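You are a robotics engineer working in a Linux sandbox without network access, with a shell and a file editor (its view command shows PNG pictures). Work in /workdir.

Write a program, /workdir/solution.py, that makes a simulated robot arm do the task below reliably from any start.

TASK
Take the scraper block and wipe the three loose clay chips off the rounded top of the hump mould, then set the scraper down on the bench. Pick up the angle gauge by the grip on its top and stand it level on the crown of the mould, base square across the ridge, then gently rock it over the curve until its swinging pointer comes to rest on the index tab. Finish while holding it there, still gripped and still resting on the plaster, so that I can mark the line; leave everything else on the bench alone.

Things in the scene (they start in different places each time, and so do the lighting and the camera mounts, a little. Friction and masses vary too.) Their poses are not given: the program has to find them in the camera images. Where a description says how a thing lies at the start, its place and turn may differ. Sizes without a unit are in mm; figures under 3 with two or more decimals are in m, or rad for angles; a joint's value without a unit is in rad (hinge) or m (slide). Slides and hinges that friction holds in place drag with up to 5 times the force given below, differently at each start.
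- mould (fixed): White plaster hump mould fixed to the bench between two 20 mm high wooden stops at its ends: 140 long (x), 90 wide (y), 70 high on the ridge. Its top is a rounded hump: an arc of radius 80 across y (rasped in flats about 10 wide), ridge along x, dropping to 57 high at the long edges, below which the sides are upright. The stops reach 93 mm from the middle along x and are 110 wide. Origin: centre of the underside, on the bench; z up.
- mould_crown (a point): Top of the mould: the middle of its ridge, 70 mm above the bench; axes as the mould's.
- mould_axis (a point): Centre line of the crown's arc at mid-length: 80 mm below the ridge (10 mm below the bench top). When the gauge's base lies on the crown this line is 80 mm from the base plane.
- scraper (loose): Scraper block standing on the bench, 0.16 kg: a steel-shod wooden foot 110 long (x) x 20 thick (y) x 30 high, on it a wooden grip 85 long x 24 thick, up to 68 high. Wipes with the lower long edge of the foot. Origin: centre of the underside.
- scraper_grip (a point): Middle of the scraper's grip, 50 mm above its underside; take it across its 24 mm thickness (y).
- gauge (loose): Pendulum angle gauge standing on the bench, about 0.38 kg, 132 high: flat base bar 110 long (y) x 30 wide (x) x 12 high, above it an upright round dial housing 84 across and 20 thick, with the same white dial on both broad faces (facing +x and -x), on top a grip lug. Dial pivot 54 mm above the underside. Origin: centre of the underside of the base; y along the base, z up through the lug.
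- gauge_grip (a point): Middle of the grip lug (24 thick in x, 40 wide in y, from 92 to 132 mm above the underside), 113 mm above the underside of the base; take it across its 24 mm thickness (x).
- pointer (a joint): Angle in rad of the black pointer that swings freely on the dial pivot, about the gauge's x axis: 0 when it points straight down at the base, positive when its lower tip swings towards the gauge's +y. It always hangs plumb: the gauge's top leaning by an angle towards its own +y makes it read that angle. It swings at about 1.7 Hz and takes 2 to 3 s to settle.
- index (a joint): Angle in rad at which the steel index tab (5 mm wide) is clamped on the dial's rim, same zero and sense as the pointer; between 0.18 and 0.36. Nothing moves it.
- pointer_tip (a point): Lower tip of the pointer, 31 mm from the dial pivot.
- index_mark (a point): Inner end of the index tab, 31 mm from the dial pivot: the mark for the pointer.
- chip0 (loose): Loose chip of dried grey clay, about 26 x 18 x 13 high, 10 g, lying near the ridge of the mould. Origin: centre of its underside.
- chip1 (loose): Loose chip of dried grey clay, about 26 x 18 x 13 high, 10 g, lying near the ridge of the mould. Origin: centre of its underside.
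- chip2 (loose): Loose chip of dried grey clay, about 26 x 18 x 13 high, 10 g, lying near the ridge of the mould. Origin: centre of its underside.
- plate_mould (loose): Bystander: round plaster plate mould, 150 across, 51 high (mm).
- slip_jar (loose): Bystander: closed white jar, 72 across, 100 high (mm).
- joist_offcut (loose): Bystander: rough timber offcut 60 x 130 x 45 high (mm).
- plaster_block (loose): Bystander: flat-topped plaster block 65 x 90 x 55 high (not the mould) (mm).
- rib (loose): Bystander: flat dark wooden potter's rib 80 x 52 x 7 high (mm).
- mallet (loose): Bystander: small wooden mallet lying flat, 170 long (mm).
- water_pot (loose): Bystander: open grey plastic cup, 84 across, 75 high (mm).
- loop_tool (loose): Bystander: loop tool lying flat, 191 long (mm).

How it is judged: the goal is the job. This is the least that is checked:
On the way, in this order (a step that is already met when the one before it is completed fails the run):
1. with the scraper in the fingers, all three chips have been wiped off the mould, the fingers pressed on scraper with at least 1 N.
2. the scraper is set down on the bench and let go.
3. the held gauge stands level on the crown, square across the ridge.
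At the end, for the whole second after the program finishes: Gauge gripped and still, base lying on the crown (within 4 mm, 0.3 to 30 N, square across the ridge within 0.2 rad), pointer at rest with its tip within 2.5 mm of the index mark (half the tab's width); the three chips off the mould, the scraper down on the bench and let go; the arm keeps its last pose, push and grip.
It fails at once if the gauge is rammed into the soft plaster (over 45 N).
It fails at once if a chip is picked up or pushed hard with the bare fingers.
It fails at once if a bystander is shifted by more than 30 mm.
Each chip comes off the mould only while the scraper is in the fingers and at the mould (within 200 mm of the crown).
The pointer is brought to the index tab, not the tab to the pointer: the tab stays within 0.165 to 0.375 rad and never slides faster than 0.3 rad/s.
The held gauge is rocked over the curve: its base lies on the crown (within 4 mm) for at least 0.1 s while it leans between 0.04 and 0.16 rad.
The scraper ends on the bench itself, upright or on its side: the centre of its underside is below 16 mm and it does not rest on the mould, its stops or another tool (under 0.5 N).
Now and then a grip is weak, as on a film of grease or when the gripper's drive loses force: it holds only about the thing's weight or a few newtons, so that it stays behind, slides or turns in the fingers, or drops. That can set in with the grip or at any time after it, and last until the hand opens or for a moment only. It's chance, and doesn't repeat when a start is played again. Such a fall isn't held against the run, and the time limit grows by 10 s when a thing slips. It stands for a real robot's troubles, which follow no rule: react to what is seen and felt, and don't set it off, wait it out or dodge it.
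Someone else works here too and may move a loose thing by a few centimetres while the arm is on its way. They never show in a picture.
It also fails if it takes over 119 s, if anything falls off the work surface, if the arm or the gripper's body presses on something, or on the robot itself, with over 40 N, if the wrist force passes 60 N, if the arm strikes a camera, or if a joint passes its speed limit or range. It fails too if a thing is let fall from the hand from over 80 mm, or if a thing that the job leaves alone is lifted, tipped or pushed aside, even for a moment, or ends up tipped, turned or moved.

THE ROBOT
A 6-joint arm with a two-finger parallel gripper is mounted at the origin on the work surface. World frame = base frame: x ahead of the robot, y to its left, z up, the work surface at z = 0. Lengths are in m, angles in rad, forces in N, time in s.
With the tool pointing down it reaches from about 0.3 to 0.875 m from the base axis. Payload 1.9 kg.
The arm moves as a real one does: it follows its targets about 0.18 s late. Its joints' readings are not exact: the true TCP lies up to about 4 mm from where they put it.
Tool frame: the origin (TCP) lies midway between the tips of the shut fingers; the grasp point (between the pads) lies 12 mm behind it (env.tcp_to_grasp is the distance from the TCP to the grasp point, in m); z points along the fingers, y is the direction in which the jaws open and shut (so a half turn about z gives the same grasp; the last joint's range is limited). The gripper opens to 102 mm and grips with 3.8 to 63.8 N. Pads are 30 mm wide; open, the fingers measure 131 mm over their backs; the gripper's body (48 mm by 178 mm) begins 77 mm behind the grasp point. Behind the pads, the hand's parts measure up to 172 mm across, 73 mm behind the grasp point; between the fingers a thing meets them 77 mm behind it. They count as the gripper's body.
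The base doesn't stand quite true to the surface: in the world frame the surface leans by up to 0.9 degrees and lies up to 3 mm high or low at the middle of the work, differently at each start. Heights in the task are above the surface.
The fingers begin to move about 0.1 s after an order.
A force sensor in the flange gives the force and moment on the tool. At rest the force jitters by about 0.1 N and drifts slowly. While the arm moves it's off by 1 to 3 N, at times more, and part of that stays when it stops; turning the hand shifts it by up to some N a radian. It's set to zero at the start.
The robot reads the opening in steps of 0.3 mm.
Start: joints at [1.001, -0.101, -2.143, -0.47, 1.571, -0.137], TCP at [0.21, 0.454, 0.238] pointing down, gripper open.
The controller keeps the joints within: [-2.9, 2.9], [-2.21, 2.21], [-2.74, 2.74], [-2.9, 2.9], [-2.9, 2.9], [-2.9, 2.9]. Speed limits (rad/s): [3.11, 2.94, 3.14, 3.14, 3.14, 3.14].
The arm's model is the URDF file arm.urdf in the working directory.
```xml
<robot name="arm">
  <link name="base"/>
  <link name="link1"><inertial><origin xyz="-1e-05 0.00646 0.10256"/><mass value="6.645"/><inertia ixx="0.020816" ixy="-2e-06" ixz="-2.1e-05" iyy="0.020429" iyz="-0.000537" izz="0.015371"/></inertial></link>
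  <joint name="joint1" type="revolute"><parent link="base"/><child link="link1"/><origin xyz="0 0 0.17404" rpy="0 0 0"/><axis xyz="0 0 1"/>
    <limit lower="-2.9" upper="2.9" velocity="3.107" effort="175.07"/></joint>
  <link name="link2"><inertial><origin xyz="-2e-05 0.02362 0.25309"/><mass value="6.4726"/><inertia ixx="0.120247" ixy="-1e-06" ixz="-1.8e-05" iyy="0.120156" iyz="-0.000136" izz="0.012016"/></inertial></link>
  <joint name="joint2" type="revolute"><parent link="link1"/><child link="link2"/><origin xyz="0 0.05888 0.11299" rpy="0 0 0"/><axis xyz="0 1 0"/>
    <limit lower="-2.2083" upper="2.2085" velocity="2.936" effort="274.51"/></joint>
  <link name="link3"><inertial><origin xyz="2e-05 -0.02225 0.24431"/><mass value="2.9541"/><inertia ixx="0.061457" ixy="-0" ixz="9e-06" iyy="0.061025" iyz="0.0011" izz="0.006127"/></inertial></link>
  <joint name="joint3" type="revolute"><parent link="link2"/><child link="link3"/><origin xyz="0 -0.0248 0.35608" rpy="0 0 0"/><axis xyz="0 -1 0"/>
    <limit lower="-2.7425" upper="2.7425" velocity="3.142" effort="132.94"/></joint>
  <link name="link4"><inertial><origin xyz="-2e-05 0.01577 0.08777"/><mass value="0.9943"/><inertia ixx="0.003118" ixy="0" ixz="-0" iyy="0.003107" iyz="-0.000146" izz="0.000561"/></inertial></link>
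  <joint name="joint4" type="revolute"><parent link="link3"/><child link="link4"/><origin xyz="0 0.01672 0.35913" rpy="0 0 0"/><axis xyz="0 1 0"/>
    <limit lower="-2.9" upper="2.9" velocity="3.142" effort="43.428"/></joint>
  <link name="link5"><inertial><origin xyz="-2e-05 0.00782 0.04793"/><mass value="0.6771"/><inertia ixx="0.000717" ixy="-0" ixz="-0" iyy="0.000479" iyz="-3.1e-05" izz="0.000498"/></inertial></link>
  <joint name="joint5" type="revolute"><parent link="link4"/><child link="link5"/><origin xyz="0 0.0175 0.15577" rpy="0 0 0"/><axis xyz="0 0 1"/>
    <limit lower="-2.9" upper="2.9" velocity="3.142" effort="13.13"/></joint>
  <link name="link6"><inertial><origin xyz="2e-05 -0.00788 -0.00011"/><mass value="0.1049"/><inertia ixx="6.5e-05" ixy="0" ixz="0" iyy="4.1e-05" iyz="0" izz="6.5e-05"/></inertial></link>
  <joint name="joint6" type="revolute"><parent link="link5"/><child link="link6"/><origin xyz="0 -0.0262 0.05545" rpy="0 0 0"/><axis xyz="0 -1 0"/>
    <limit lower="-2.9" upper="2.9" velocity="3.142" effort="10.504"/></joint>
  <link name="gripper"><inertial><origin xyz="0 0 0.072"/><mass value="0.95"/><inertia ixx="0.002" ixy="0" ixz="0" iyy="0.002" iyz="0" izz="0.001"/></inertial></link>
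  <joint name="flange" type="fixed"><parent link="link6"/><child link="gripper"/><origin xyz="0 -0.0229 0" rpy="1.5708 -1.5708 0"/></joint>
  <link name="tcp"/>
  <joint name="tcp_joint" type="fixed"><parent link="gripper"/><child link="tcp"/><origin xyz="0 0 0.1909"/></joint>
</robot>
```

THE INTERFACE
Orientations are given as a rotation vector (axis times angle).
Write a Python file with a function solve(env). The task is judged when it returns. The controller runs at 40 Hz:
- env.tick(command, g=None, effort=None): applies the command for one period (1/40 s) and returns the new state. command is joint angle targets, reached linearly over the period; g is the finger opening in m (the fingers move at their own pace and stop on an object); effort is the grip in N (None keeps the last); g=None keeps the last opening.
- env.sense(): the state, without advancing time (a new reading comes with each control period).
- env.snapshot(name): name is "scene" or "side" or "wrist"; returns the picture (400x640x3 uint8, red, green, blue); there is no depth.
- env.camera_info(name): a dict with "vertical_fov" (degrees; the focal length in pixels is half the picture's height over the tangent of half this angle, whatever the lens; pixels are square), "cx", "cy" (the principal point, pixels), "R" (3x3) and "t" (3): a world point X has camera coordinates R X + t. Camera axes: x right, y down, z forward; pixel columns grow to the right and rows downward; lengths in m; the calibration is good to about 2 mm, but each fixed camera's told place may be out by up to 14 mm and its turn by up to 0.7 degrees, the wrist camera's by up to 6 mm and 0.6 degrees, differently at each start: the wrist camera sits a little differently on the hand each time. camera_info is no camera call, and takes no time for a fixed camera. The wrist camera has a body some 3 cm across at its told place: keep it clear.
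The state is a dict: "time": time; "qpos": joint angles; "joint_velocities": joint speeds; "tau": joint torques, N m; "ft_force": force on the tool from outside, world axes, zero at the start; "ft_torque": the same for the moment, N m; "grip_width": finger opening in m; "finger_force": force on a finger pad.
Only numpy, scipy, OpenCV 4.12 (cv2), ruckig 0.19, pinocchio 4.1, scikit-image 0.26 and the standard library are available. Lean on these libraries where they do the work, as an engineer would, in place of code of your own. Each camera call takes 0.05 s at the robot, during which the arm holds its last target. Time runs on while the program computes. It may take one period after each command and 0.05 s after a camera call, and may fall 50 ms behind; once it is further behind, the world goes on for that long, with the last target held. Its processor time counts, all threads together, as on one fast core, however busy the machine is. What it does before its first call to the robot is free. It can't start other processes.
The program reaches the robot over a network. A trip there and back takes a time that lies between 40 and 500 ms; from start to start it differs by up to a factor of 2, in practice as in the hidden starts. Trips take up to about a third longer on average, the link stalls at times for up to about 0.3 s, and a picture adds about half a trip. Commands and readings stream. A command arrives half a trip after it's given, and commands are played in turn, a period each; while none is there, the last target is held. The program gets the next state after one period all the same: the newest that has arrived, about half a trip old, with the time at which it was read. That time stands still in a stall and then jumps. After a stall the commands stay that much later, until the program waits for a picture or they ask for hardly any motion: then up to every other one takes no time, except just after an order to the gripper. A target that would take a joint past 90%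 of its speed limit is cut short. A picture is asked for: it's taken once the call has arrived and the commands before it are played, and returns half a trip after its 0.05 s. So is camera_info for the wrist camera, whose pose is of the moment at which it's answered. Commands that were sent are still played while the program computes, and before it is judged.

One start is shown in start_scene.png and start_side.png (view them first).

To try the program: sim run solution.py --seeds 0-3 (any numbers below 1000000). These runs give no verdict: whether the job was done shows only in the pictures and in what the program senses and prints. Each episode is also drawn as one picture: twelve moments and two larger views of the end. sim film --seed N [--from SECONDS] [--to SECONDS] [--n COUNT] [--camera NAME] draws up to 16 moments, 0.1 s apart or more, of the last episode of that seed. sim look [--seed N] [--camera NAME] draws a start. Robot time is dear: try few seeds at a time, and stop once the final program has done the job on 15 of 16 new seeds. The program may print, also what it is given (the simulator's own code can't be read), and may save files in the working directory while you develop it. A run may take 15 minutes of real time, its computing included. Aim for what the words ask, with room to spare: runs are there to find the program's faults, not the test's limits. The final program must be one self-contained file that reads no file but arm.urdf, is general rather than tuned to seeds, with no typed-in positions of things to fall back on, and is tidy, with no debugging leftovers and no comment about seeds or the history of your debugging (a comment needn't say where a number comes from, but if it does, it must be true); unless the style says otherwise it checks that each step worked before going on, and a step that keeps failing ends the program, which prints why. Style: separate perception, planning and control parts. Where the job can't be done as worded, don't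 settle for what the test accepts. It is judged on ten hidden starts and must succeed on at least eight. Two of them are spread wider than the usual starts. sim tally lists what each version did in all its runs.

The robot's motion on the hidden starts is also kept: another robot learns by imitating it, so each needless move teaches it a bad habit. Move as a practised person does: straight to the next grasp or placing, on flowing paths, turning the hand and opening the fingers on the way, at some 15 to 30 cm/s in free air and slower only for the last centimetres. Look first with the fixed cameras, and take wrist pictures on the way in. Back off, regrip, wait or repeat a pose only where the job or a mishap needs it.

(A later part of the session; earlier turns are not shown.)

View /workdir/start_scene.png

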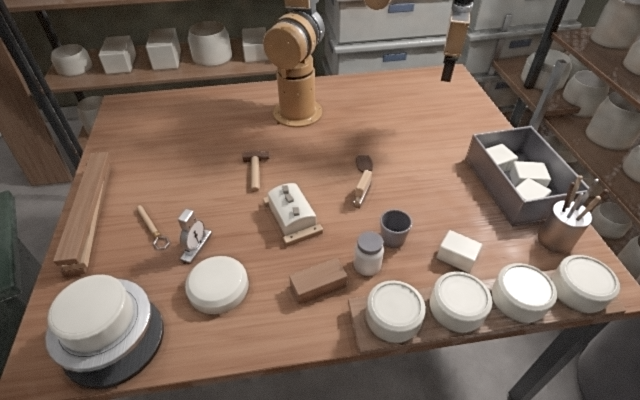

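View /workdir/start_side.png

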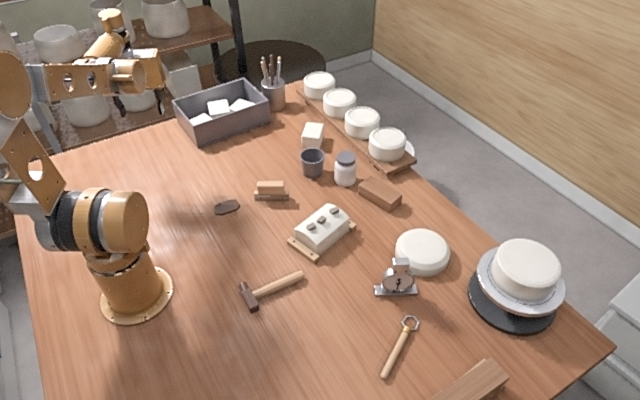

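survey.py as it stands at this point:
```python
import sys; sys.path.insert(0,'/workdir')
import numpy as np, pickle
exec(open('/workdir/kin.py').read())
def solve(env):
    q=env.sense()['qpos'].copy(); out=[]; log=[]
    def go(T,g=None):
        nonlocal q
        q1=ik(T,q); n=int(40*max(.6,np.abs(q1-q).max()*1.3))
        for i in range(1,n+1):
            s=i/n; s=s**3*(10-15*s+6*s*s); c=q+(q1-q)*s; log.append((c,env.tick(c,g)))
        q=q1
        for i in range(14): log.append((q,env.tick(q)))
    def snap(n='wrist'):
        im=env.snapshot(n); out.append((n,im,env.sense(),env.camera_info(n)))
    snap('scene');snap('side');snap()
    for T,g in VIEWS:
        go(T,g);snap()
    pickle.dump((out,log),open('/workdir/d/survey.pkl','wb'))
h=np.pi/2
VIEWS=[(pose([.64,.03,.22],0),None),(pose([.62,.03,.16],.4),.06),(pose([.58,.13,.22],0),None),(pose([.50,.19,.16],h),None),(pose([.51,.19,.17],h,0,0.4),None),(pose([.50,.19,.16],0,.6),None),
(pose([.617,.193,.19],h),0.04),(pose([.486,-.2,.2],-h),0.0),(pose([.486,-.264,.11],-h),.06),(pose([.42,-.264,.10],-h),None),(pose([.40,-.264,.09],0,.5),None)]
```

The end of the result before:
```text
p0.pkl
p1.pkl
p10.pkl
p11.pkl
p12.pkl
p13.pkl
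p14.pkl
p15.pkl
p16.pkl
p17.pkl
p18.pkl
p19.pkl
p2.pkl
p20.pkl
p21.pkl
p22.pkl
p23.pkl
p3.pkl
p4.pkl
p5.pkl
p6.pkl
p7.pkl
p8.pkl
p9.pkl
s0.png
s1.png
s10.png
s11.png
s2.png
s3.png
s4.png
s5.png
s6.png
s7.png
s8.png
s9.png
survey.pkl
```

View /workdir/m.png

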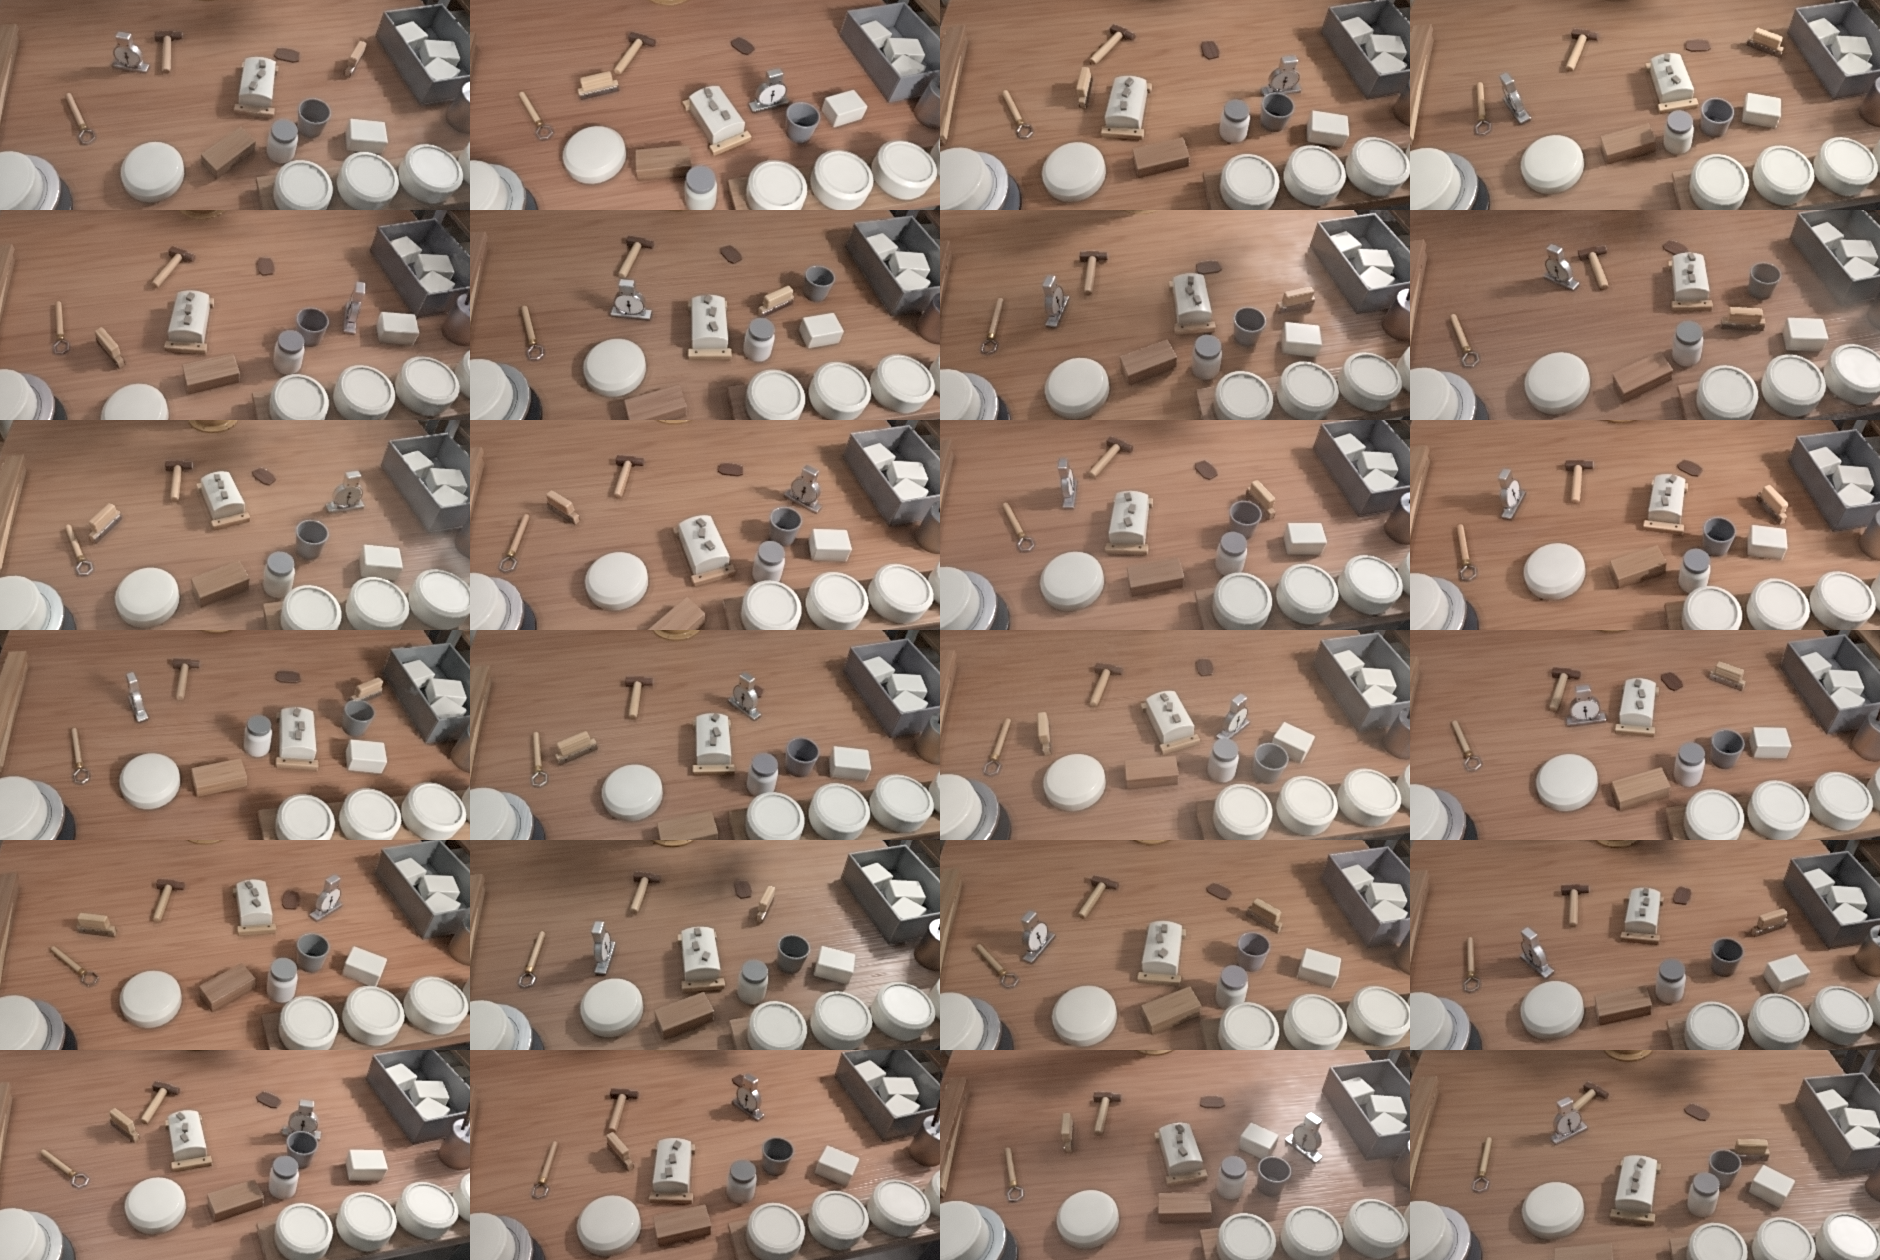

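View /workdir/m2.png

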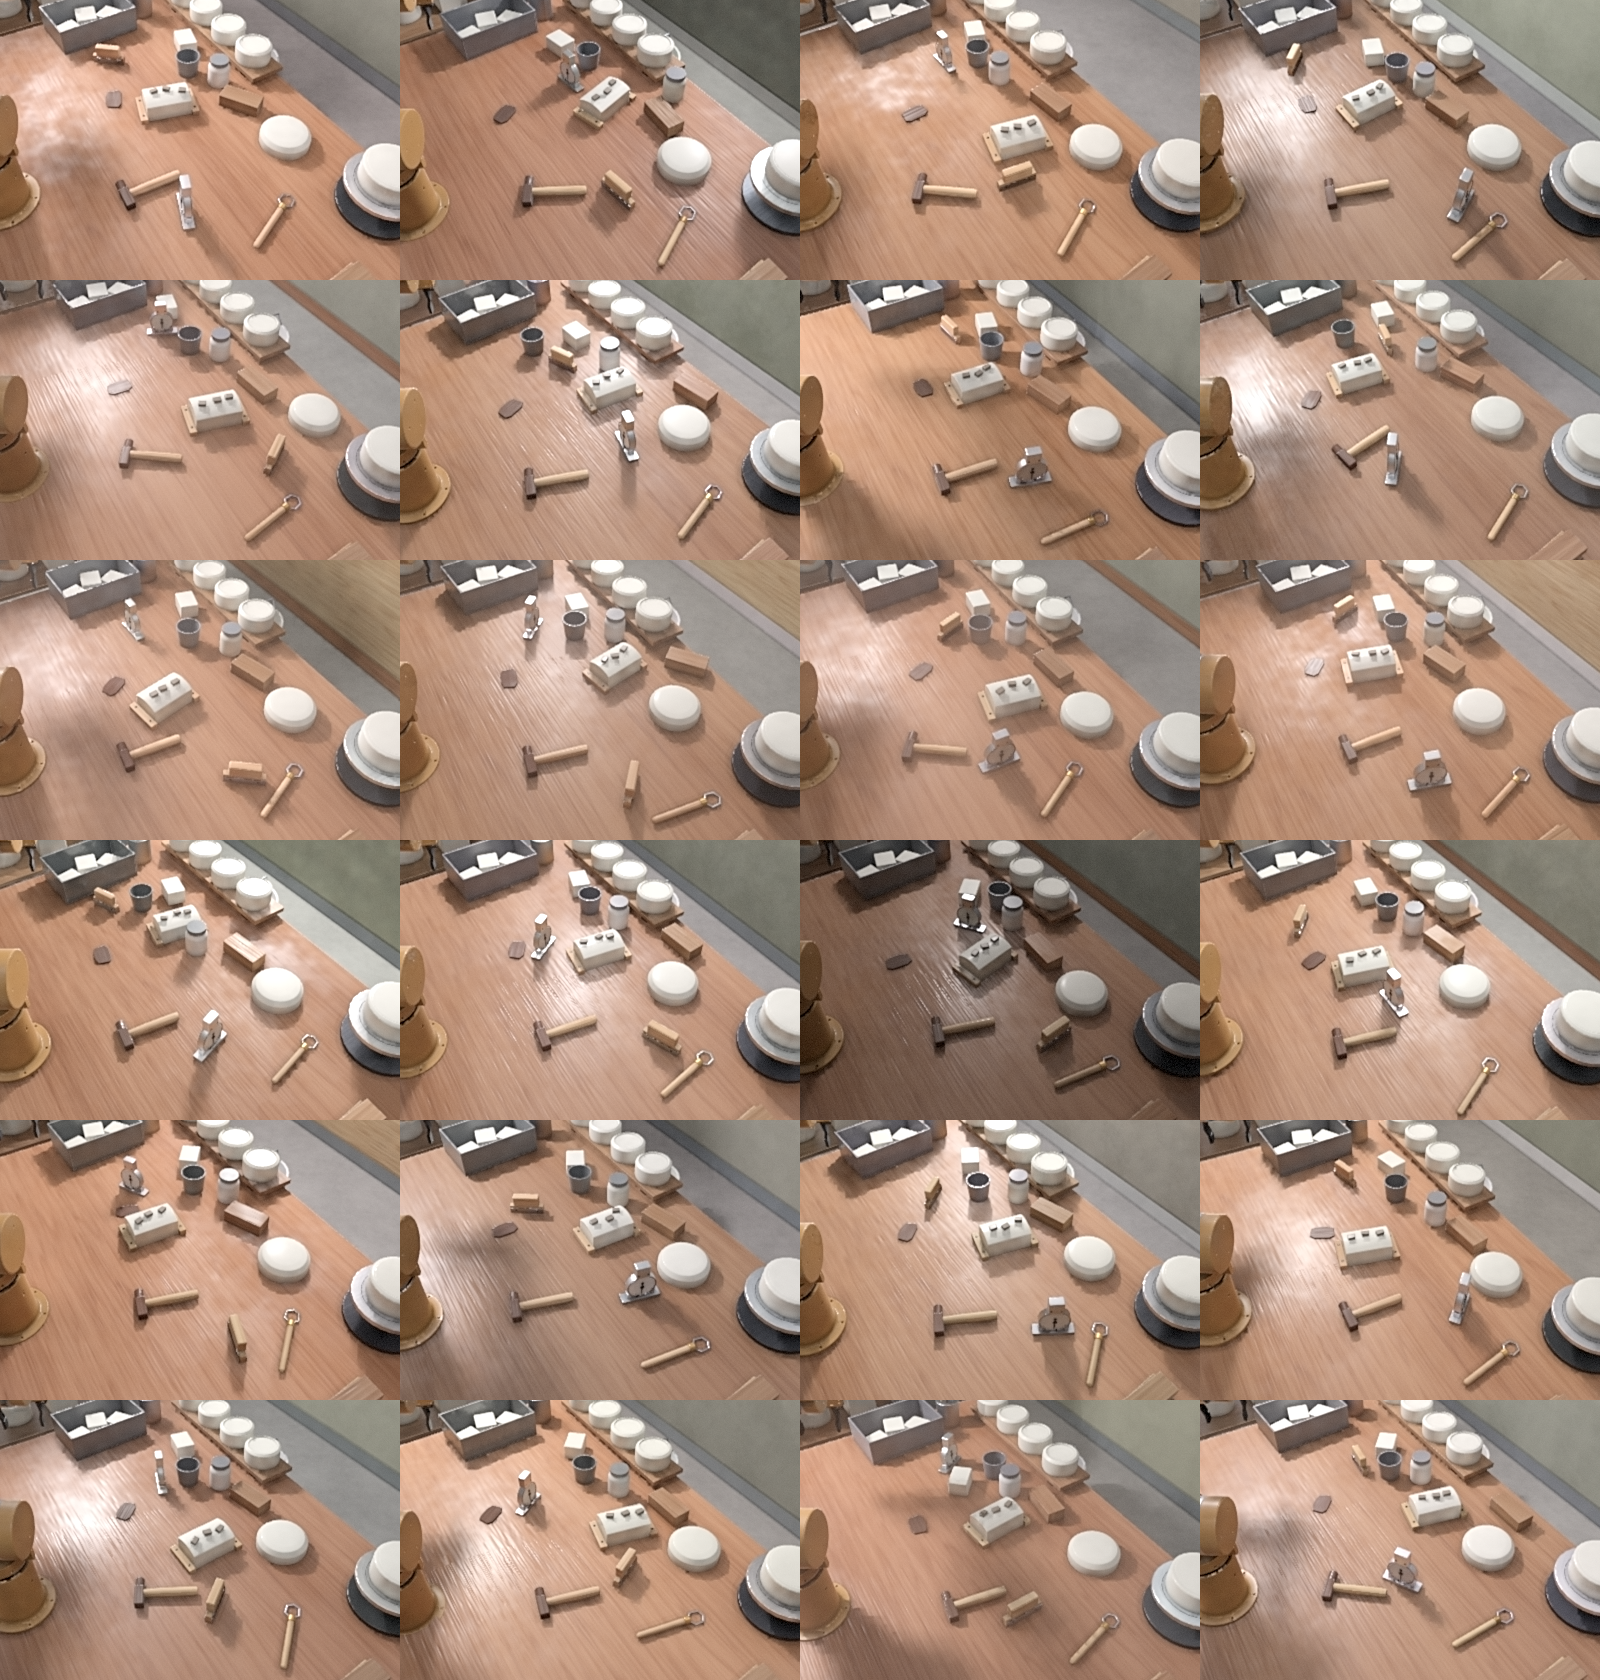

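```bash
cd /workdir; cat > t.py <<'E'
import pickle,cv2,numpy as np
from scipy.ndimage import map_coordinates as mc
o=[pickle.load(open(f'd/p{i}.pkl','rb')) for i in range(24)]
im=[x['wrist'][0][190:370,:,::-1] for x in o]
cv2.imwrite('m.png',np.vstack([np.hstack(im[i:i+3]) for i in range(0,24,3)]))
def edge(im,a,b,w=8):
    a=np.array(a,float);b=np.array(b,float);d=(b-a)/np.linalg.norm(b-a);n=np.array([-d[1],d[0]]);out=[]
    g=cv2.GaussianBlur(im.astype(np.float32),(0,0),1.2)
    for t in np.linspace(0,1,13):
        s=np.arange(-w,w,.1);p=a+(b-a)*t+s[:,None]*n
        v=np.stack([mc(g[...,c],p.T[::-1],order=3) for c in range(3)],1);out.append(s[np.argmax(np.linalg.norm(np.gradient(v,axis=0),axis=1))])
    return np.round(out,1)
s,l=pickle.load(open('d/survey.pkl','rb'))
for i in (3,13):print(edge(s[i][1],(5,331),(635,331),6))
cv2.imwrite('m2.png',np.vstack([cv2.resize(o[2][n][0][...,::-1],None,fx=2,fy=2) for n in('scene','side')]))
# servo response
c=np.array([x[0] for x in l]);q=np.array([x[1]['qpos'] for x in l]);t=np.array([x[1]['time'] for x in l])
np.set_printoptions(precision=4,suppress=True,linewidth=150)
for i in range(30,75,2):print(i,round(t[i],3),c[i,0].round(4),q[i]-c[i],l[i][1]['ft_force'])
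for x in s[2:]:print(x[2]['time'],x[2]['ft_force'],x[2]['ft_torque'],x[2]['grip_width'])
E
python t.py
```

View /workdir/m.png

View /workdir/m2.png

```text
[-0.6 -2.1 -2.8 -1.7 -1.7 -1.8 -1.8 -2.1 -2.3 -2.8 -2.6 -2.9 -4.4]
[-0.4 -0.5 -1.8 -5.5 -5.8 -1.8 -1.9 -2.3 -2.6 -2.5 -2.5 -4.2 -3.6]
30 1.917 0.3453 [ 0.508  -0.1962 -0.1894  0.0073  0.0001 -0.0366] [-2.3035  0.9582  1.1692]
32 1.975 0.2768 [ 0.5188 -0.2002 -0.1933  0.0073  0.0001 -0.0373] [-2.7406  1.5167  0.5234]
34 2.025 0.2124 [ 0.5269 -0.2032 -0.1963  0.0073  0.0001 -0.0379] [-3.0918  0.7607 -0.5176]
36 2.075 0.1533 [ 0.5242 -0.2021 -0.1953  0.0072  0.0001 -0.0378] [-1.3345  1.4495  0.0639]
38 2.125 0.1005 [ 0.5109 -0.1968 -0.1904  0.007   0.0001 -0.0369] [-3.5891  3.0357  0.3317]
40 2.167 0.055 [ 0.4991 -0.1921 -0.1861  0.0068  0.     -0.0361] [-1.2899  1.7141 -1.154 ]
42 2.225 0.0173 [ 0.4546 -0.1748 -0.1696  0.0063  0.     -0.033 ] [ 0.3854  1.7426 -0.5348]
44 2.258 -0.0123 [ 0.4371 -0.168  -0.1633  0.0061  0.     -0.0318] [-0.5548  1.483  -0.0076]
46 2.325 -0.034 [ 0.3661 -0.1406 -0.1371  0.0053  0.     -0.0268] [-2.2991 -0.2904  0.9953]
48 2.375 -0.0483 [ 0.314  -0.1205 -0.118   0.0047 -0.     -0.0231] [-3.0043 -0.6011  1.5699]
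50 2.425 -0.0563 [ 0.261  -0.1    -0.0987  0.0042 -0.     -0.0195] [-3.9713 -2.57    0.0377]
52 2.475 -0.0595 [ 0.2093 -0.0802 -0.0799  0.0037 -0.     -0.0158] [-4.2747 -1.7054 -0.7326]
54 2.517 -0.06 [ 0.1685 -0.0645 -0.0648  0.0033 -0.     -0.0129] [-5.0315 -1.1722  2.0364]
56 2.575 -0.06 [ 0.1177 -0.0451 -0.0461  0.0027 -0.0001 -0.0093] [-5.0189 -0.3144 -0.6176]
58 2.617 -0.06 [ 0.087  -0.0334 -0.0347  0.0024 -0.0001 -0.0071] [-4.4664 -1.6897  1.8504]
60 2.667 -0.06 [ 0.0566 -0.0218 -0.0236  0.0021 -0.0001 -0.0049] [-5.7718 -1.8907  1.5237]
62 2.717 -0.06 [ 0.0336 -0.013  -0.0152  0.0019 -0.0001 -0.0033] [-5.8425 -3.061   0.3119]
64 2.775 -0.06 [ 0.0155 -0.0061 -0.0086  0.0017 -0.0001 -0.002 ] [-6.9611 -1.9113  0.7413]
66 2.825 -0.06 [ 0.0068 -0.0028 -0.0051  0.0014 -0.     -0.0012] [-6.6531 -1.7237  0.1463]
68 2.867 -0.06 [ 0.0035 -0.0016 -0.0034  0.0011 -0.     -0.0008] [-6.7744 -0.7176 -0.0967]
70 3.492 -0.06 [ 0.001  -0.0004  0.0006  0.001   0.      0.002 ] [-6.9958 -0.2029 -0.1434]
72 3.517 -0.06 [ 0.0009 -0.0017  0.0048  0.0065  0.      0.0143] [-7.2055  0.0271 -0.0591]
74 3.583 -0.0602 [ 0.0007 -0.0048  0.0141  0.0189  0.      0.0416] [-7.0204  0.034  -0.3638]
0.9333 [-0.102   0.2072 -0.0007] [ 0.0064 -0.0017  0.0036] 0.10202599999999999
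3.2417 [-7.1201 -0.0336  0.062 ] [-0.0103  0.0308 -0.0442] 0.10202599999999999
4.7583 [-4.2777 -1.2413  0.1586] [-0.0097  0.0223 -0.0074] 0.060048
6.3917 [-7.3578 -0.3231  0.0902] [-0.0102  0.0393 -0.0336] 0.060048
9.175 [2.1385 2.0905 0.1672] [ 0.0138 -0.0067 -0.0276] 0.060048
10.975 [ 3.8299  2.3266 -2.5355] [-0.0349 -0.357  -0.06  ] 0.060048
14.4167 [-9.2547 -0.2765 -2.9287] [ 0.0071  0.4942 -0.0453] 0.060048
17.4833 [ 2.0788  2.5895 -0.2481] [ 0.0084 -0.0059 -0.0232] 0.040032
21.5333 [-9.5431  8.6628  0.1734] [ 0.0226  0.0413 -0.1888] 0.000556
23.05 [-9.7176  9.0947  0.1312] [ 0.032   0.0529 -0.1908] 0.060048
24.5583 [-9.5192  8.6347 -0.0148] [ 0.0269  0.0491 -0.1873] 0.060048
27.7833 [-9.011  -0.3247 -2.2149] [-0.0002  0.4301 -0.0503] 0.060048
```

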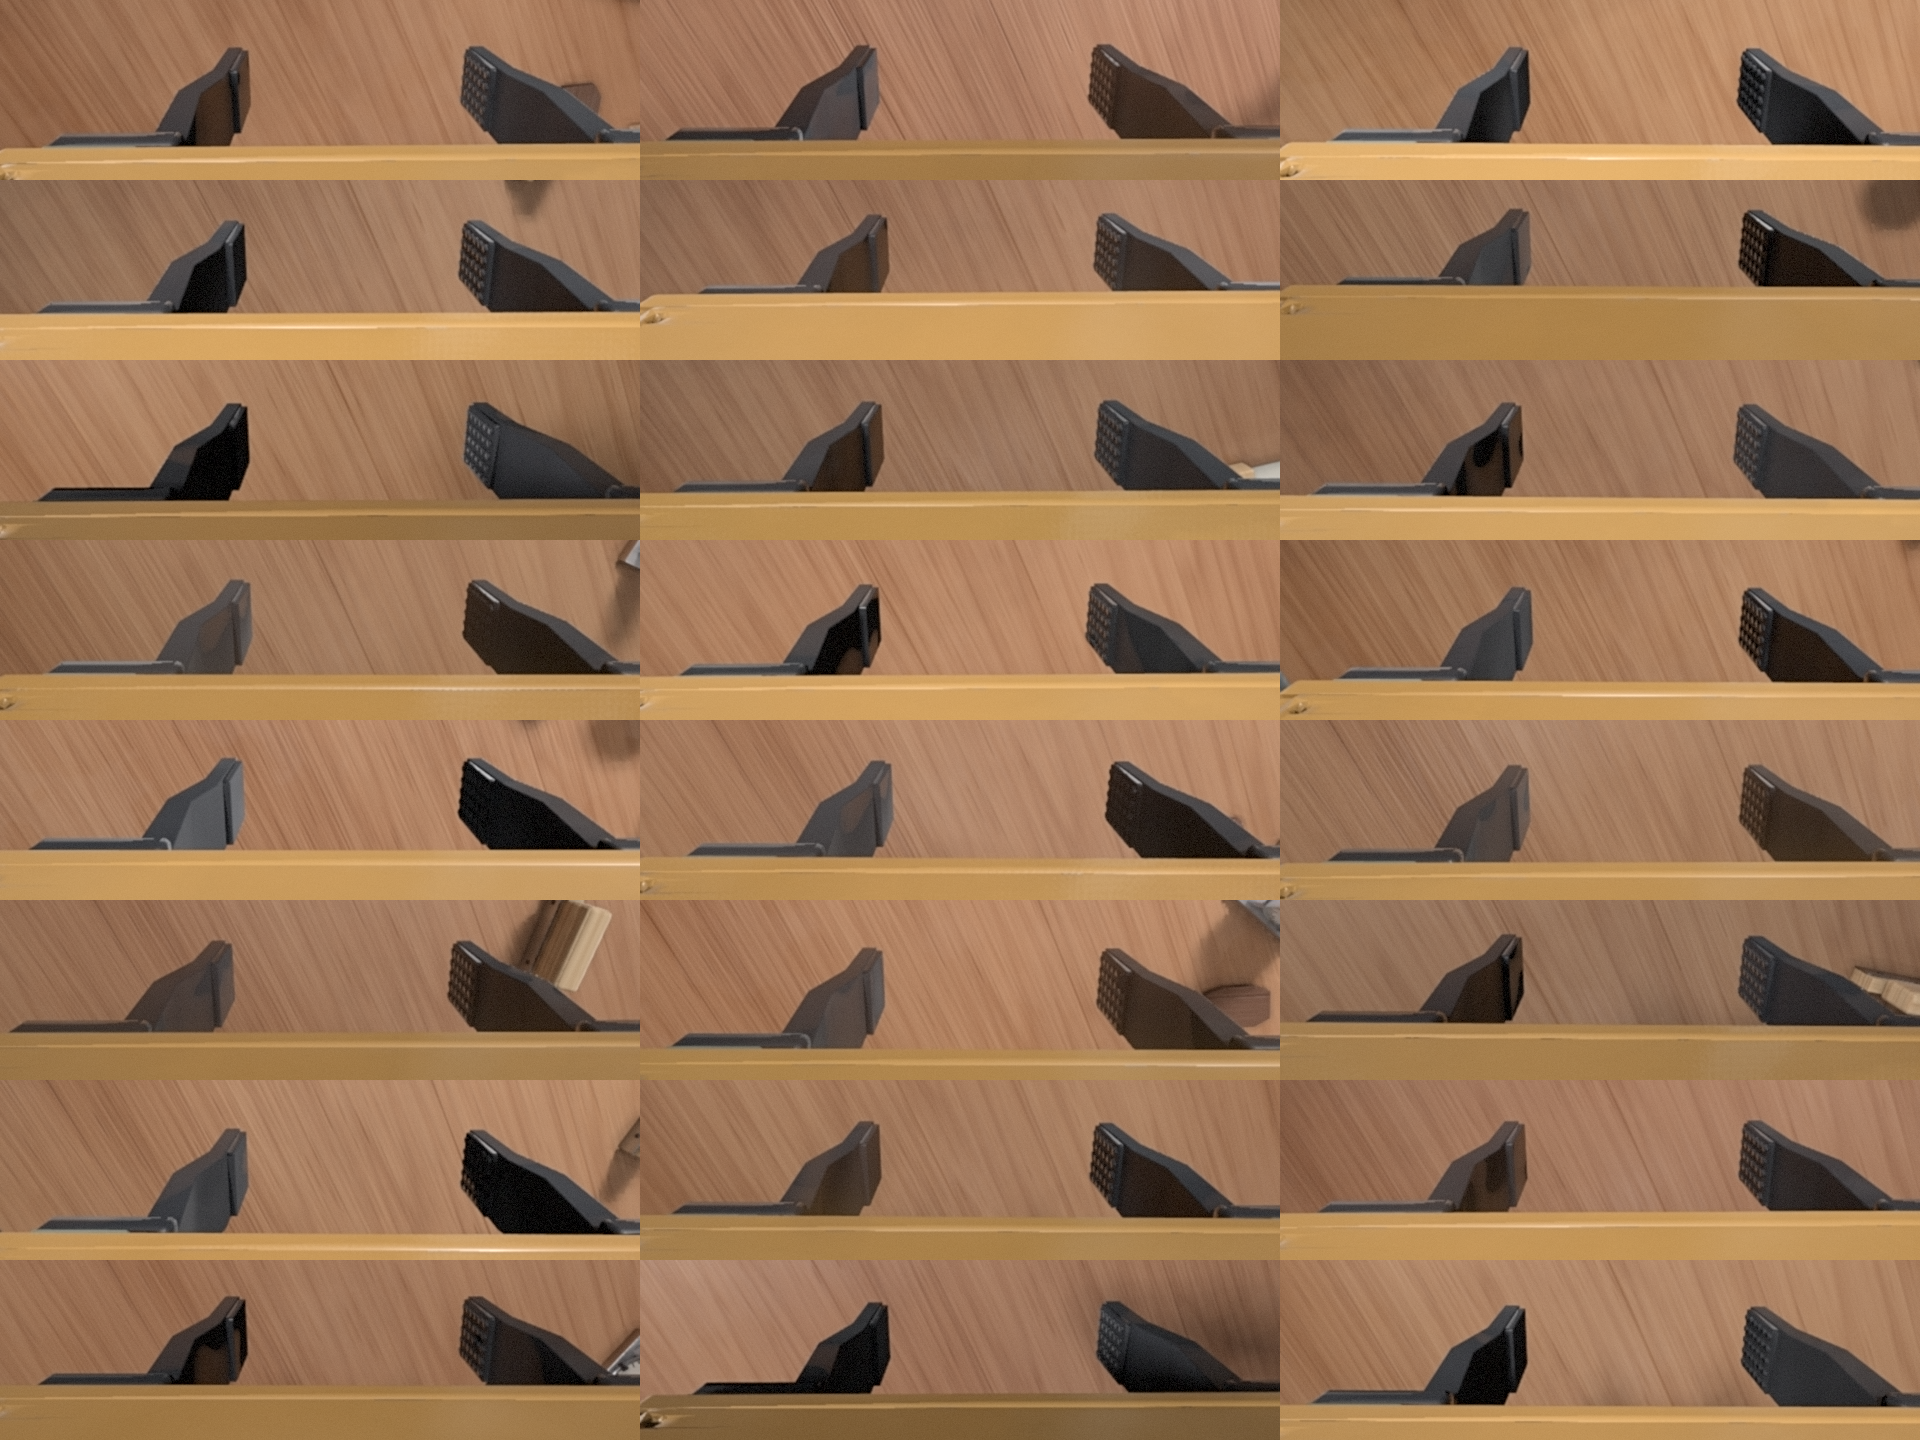

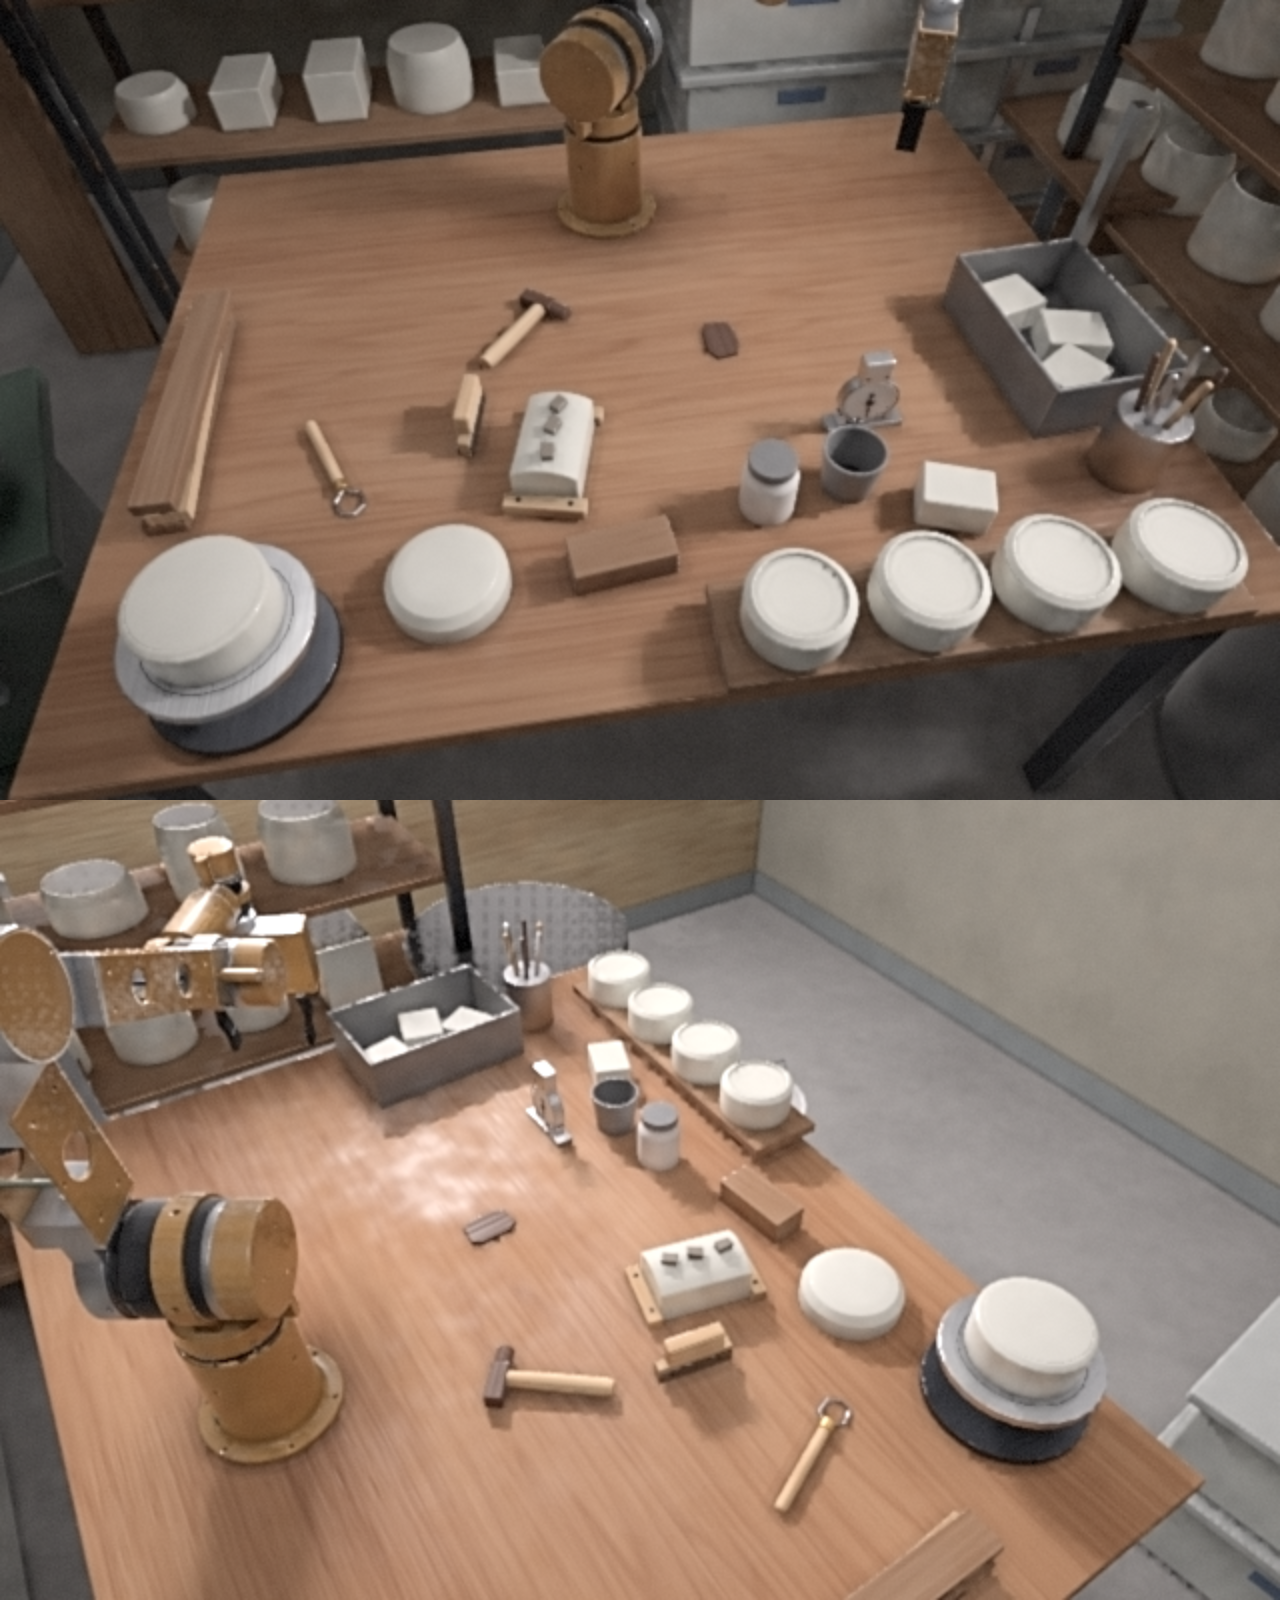

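```bash
cd /workdir; cat > t.py <<'E'
import pickle,cv2,numpy as np
o=[pickle.load(open(f'd/p{i}.pkl','rb')) for i in range(24)]
s,l=pickle.load(open('d/survey.pkl','rb'))
rows=[]
for im in [o[22]['scene'][0],o[18]['scene'][0],o[14]['side'][0],o[3]['side'][0],s[8][1],s[11][1]]:
    f=cv2.GaussianBlur(im.astype(np.float32),(0,0),.7)+8;L=np.log(f)
    rg=L[...,0]-L[...,1];gb=L[...,1]-L[...,2]
    red=rg;yel=gb-.75*rg
    b=np.median(rg[100:300,160:480]),np.median(gb[100:300,160:480]);print(b)
    yel=gb-b[1]/b[0]*rg
    rows.append(np.hstack([im[...,::-1]]+[np.repeat(np.clip(x*255,0,255).astype(np.uint8)[...,None],3,2) for x in(1-rg/b[0],yel*3+.3)])[50:350])
cv2.imwrite('m.png',np.vstack(rows))
E
python t.py
```

View /workdir/m.png

```text
(np.float32(0.22725558), np.float32(0.14332819))
(np.float32(0.2429533), np.float32(0.19551754))
(np.float32(0.1853559), np.float32(0.11716819))
(np.float32(0.13352847), np.float32(0.09226823))
(np.float32(0.2601831), np.float32(0.16397357))
(np.float32(0.29416203), np.float32(0.20966744))
```

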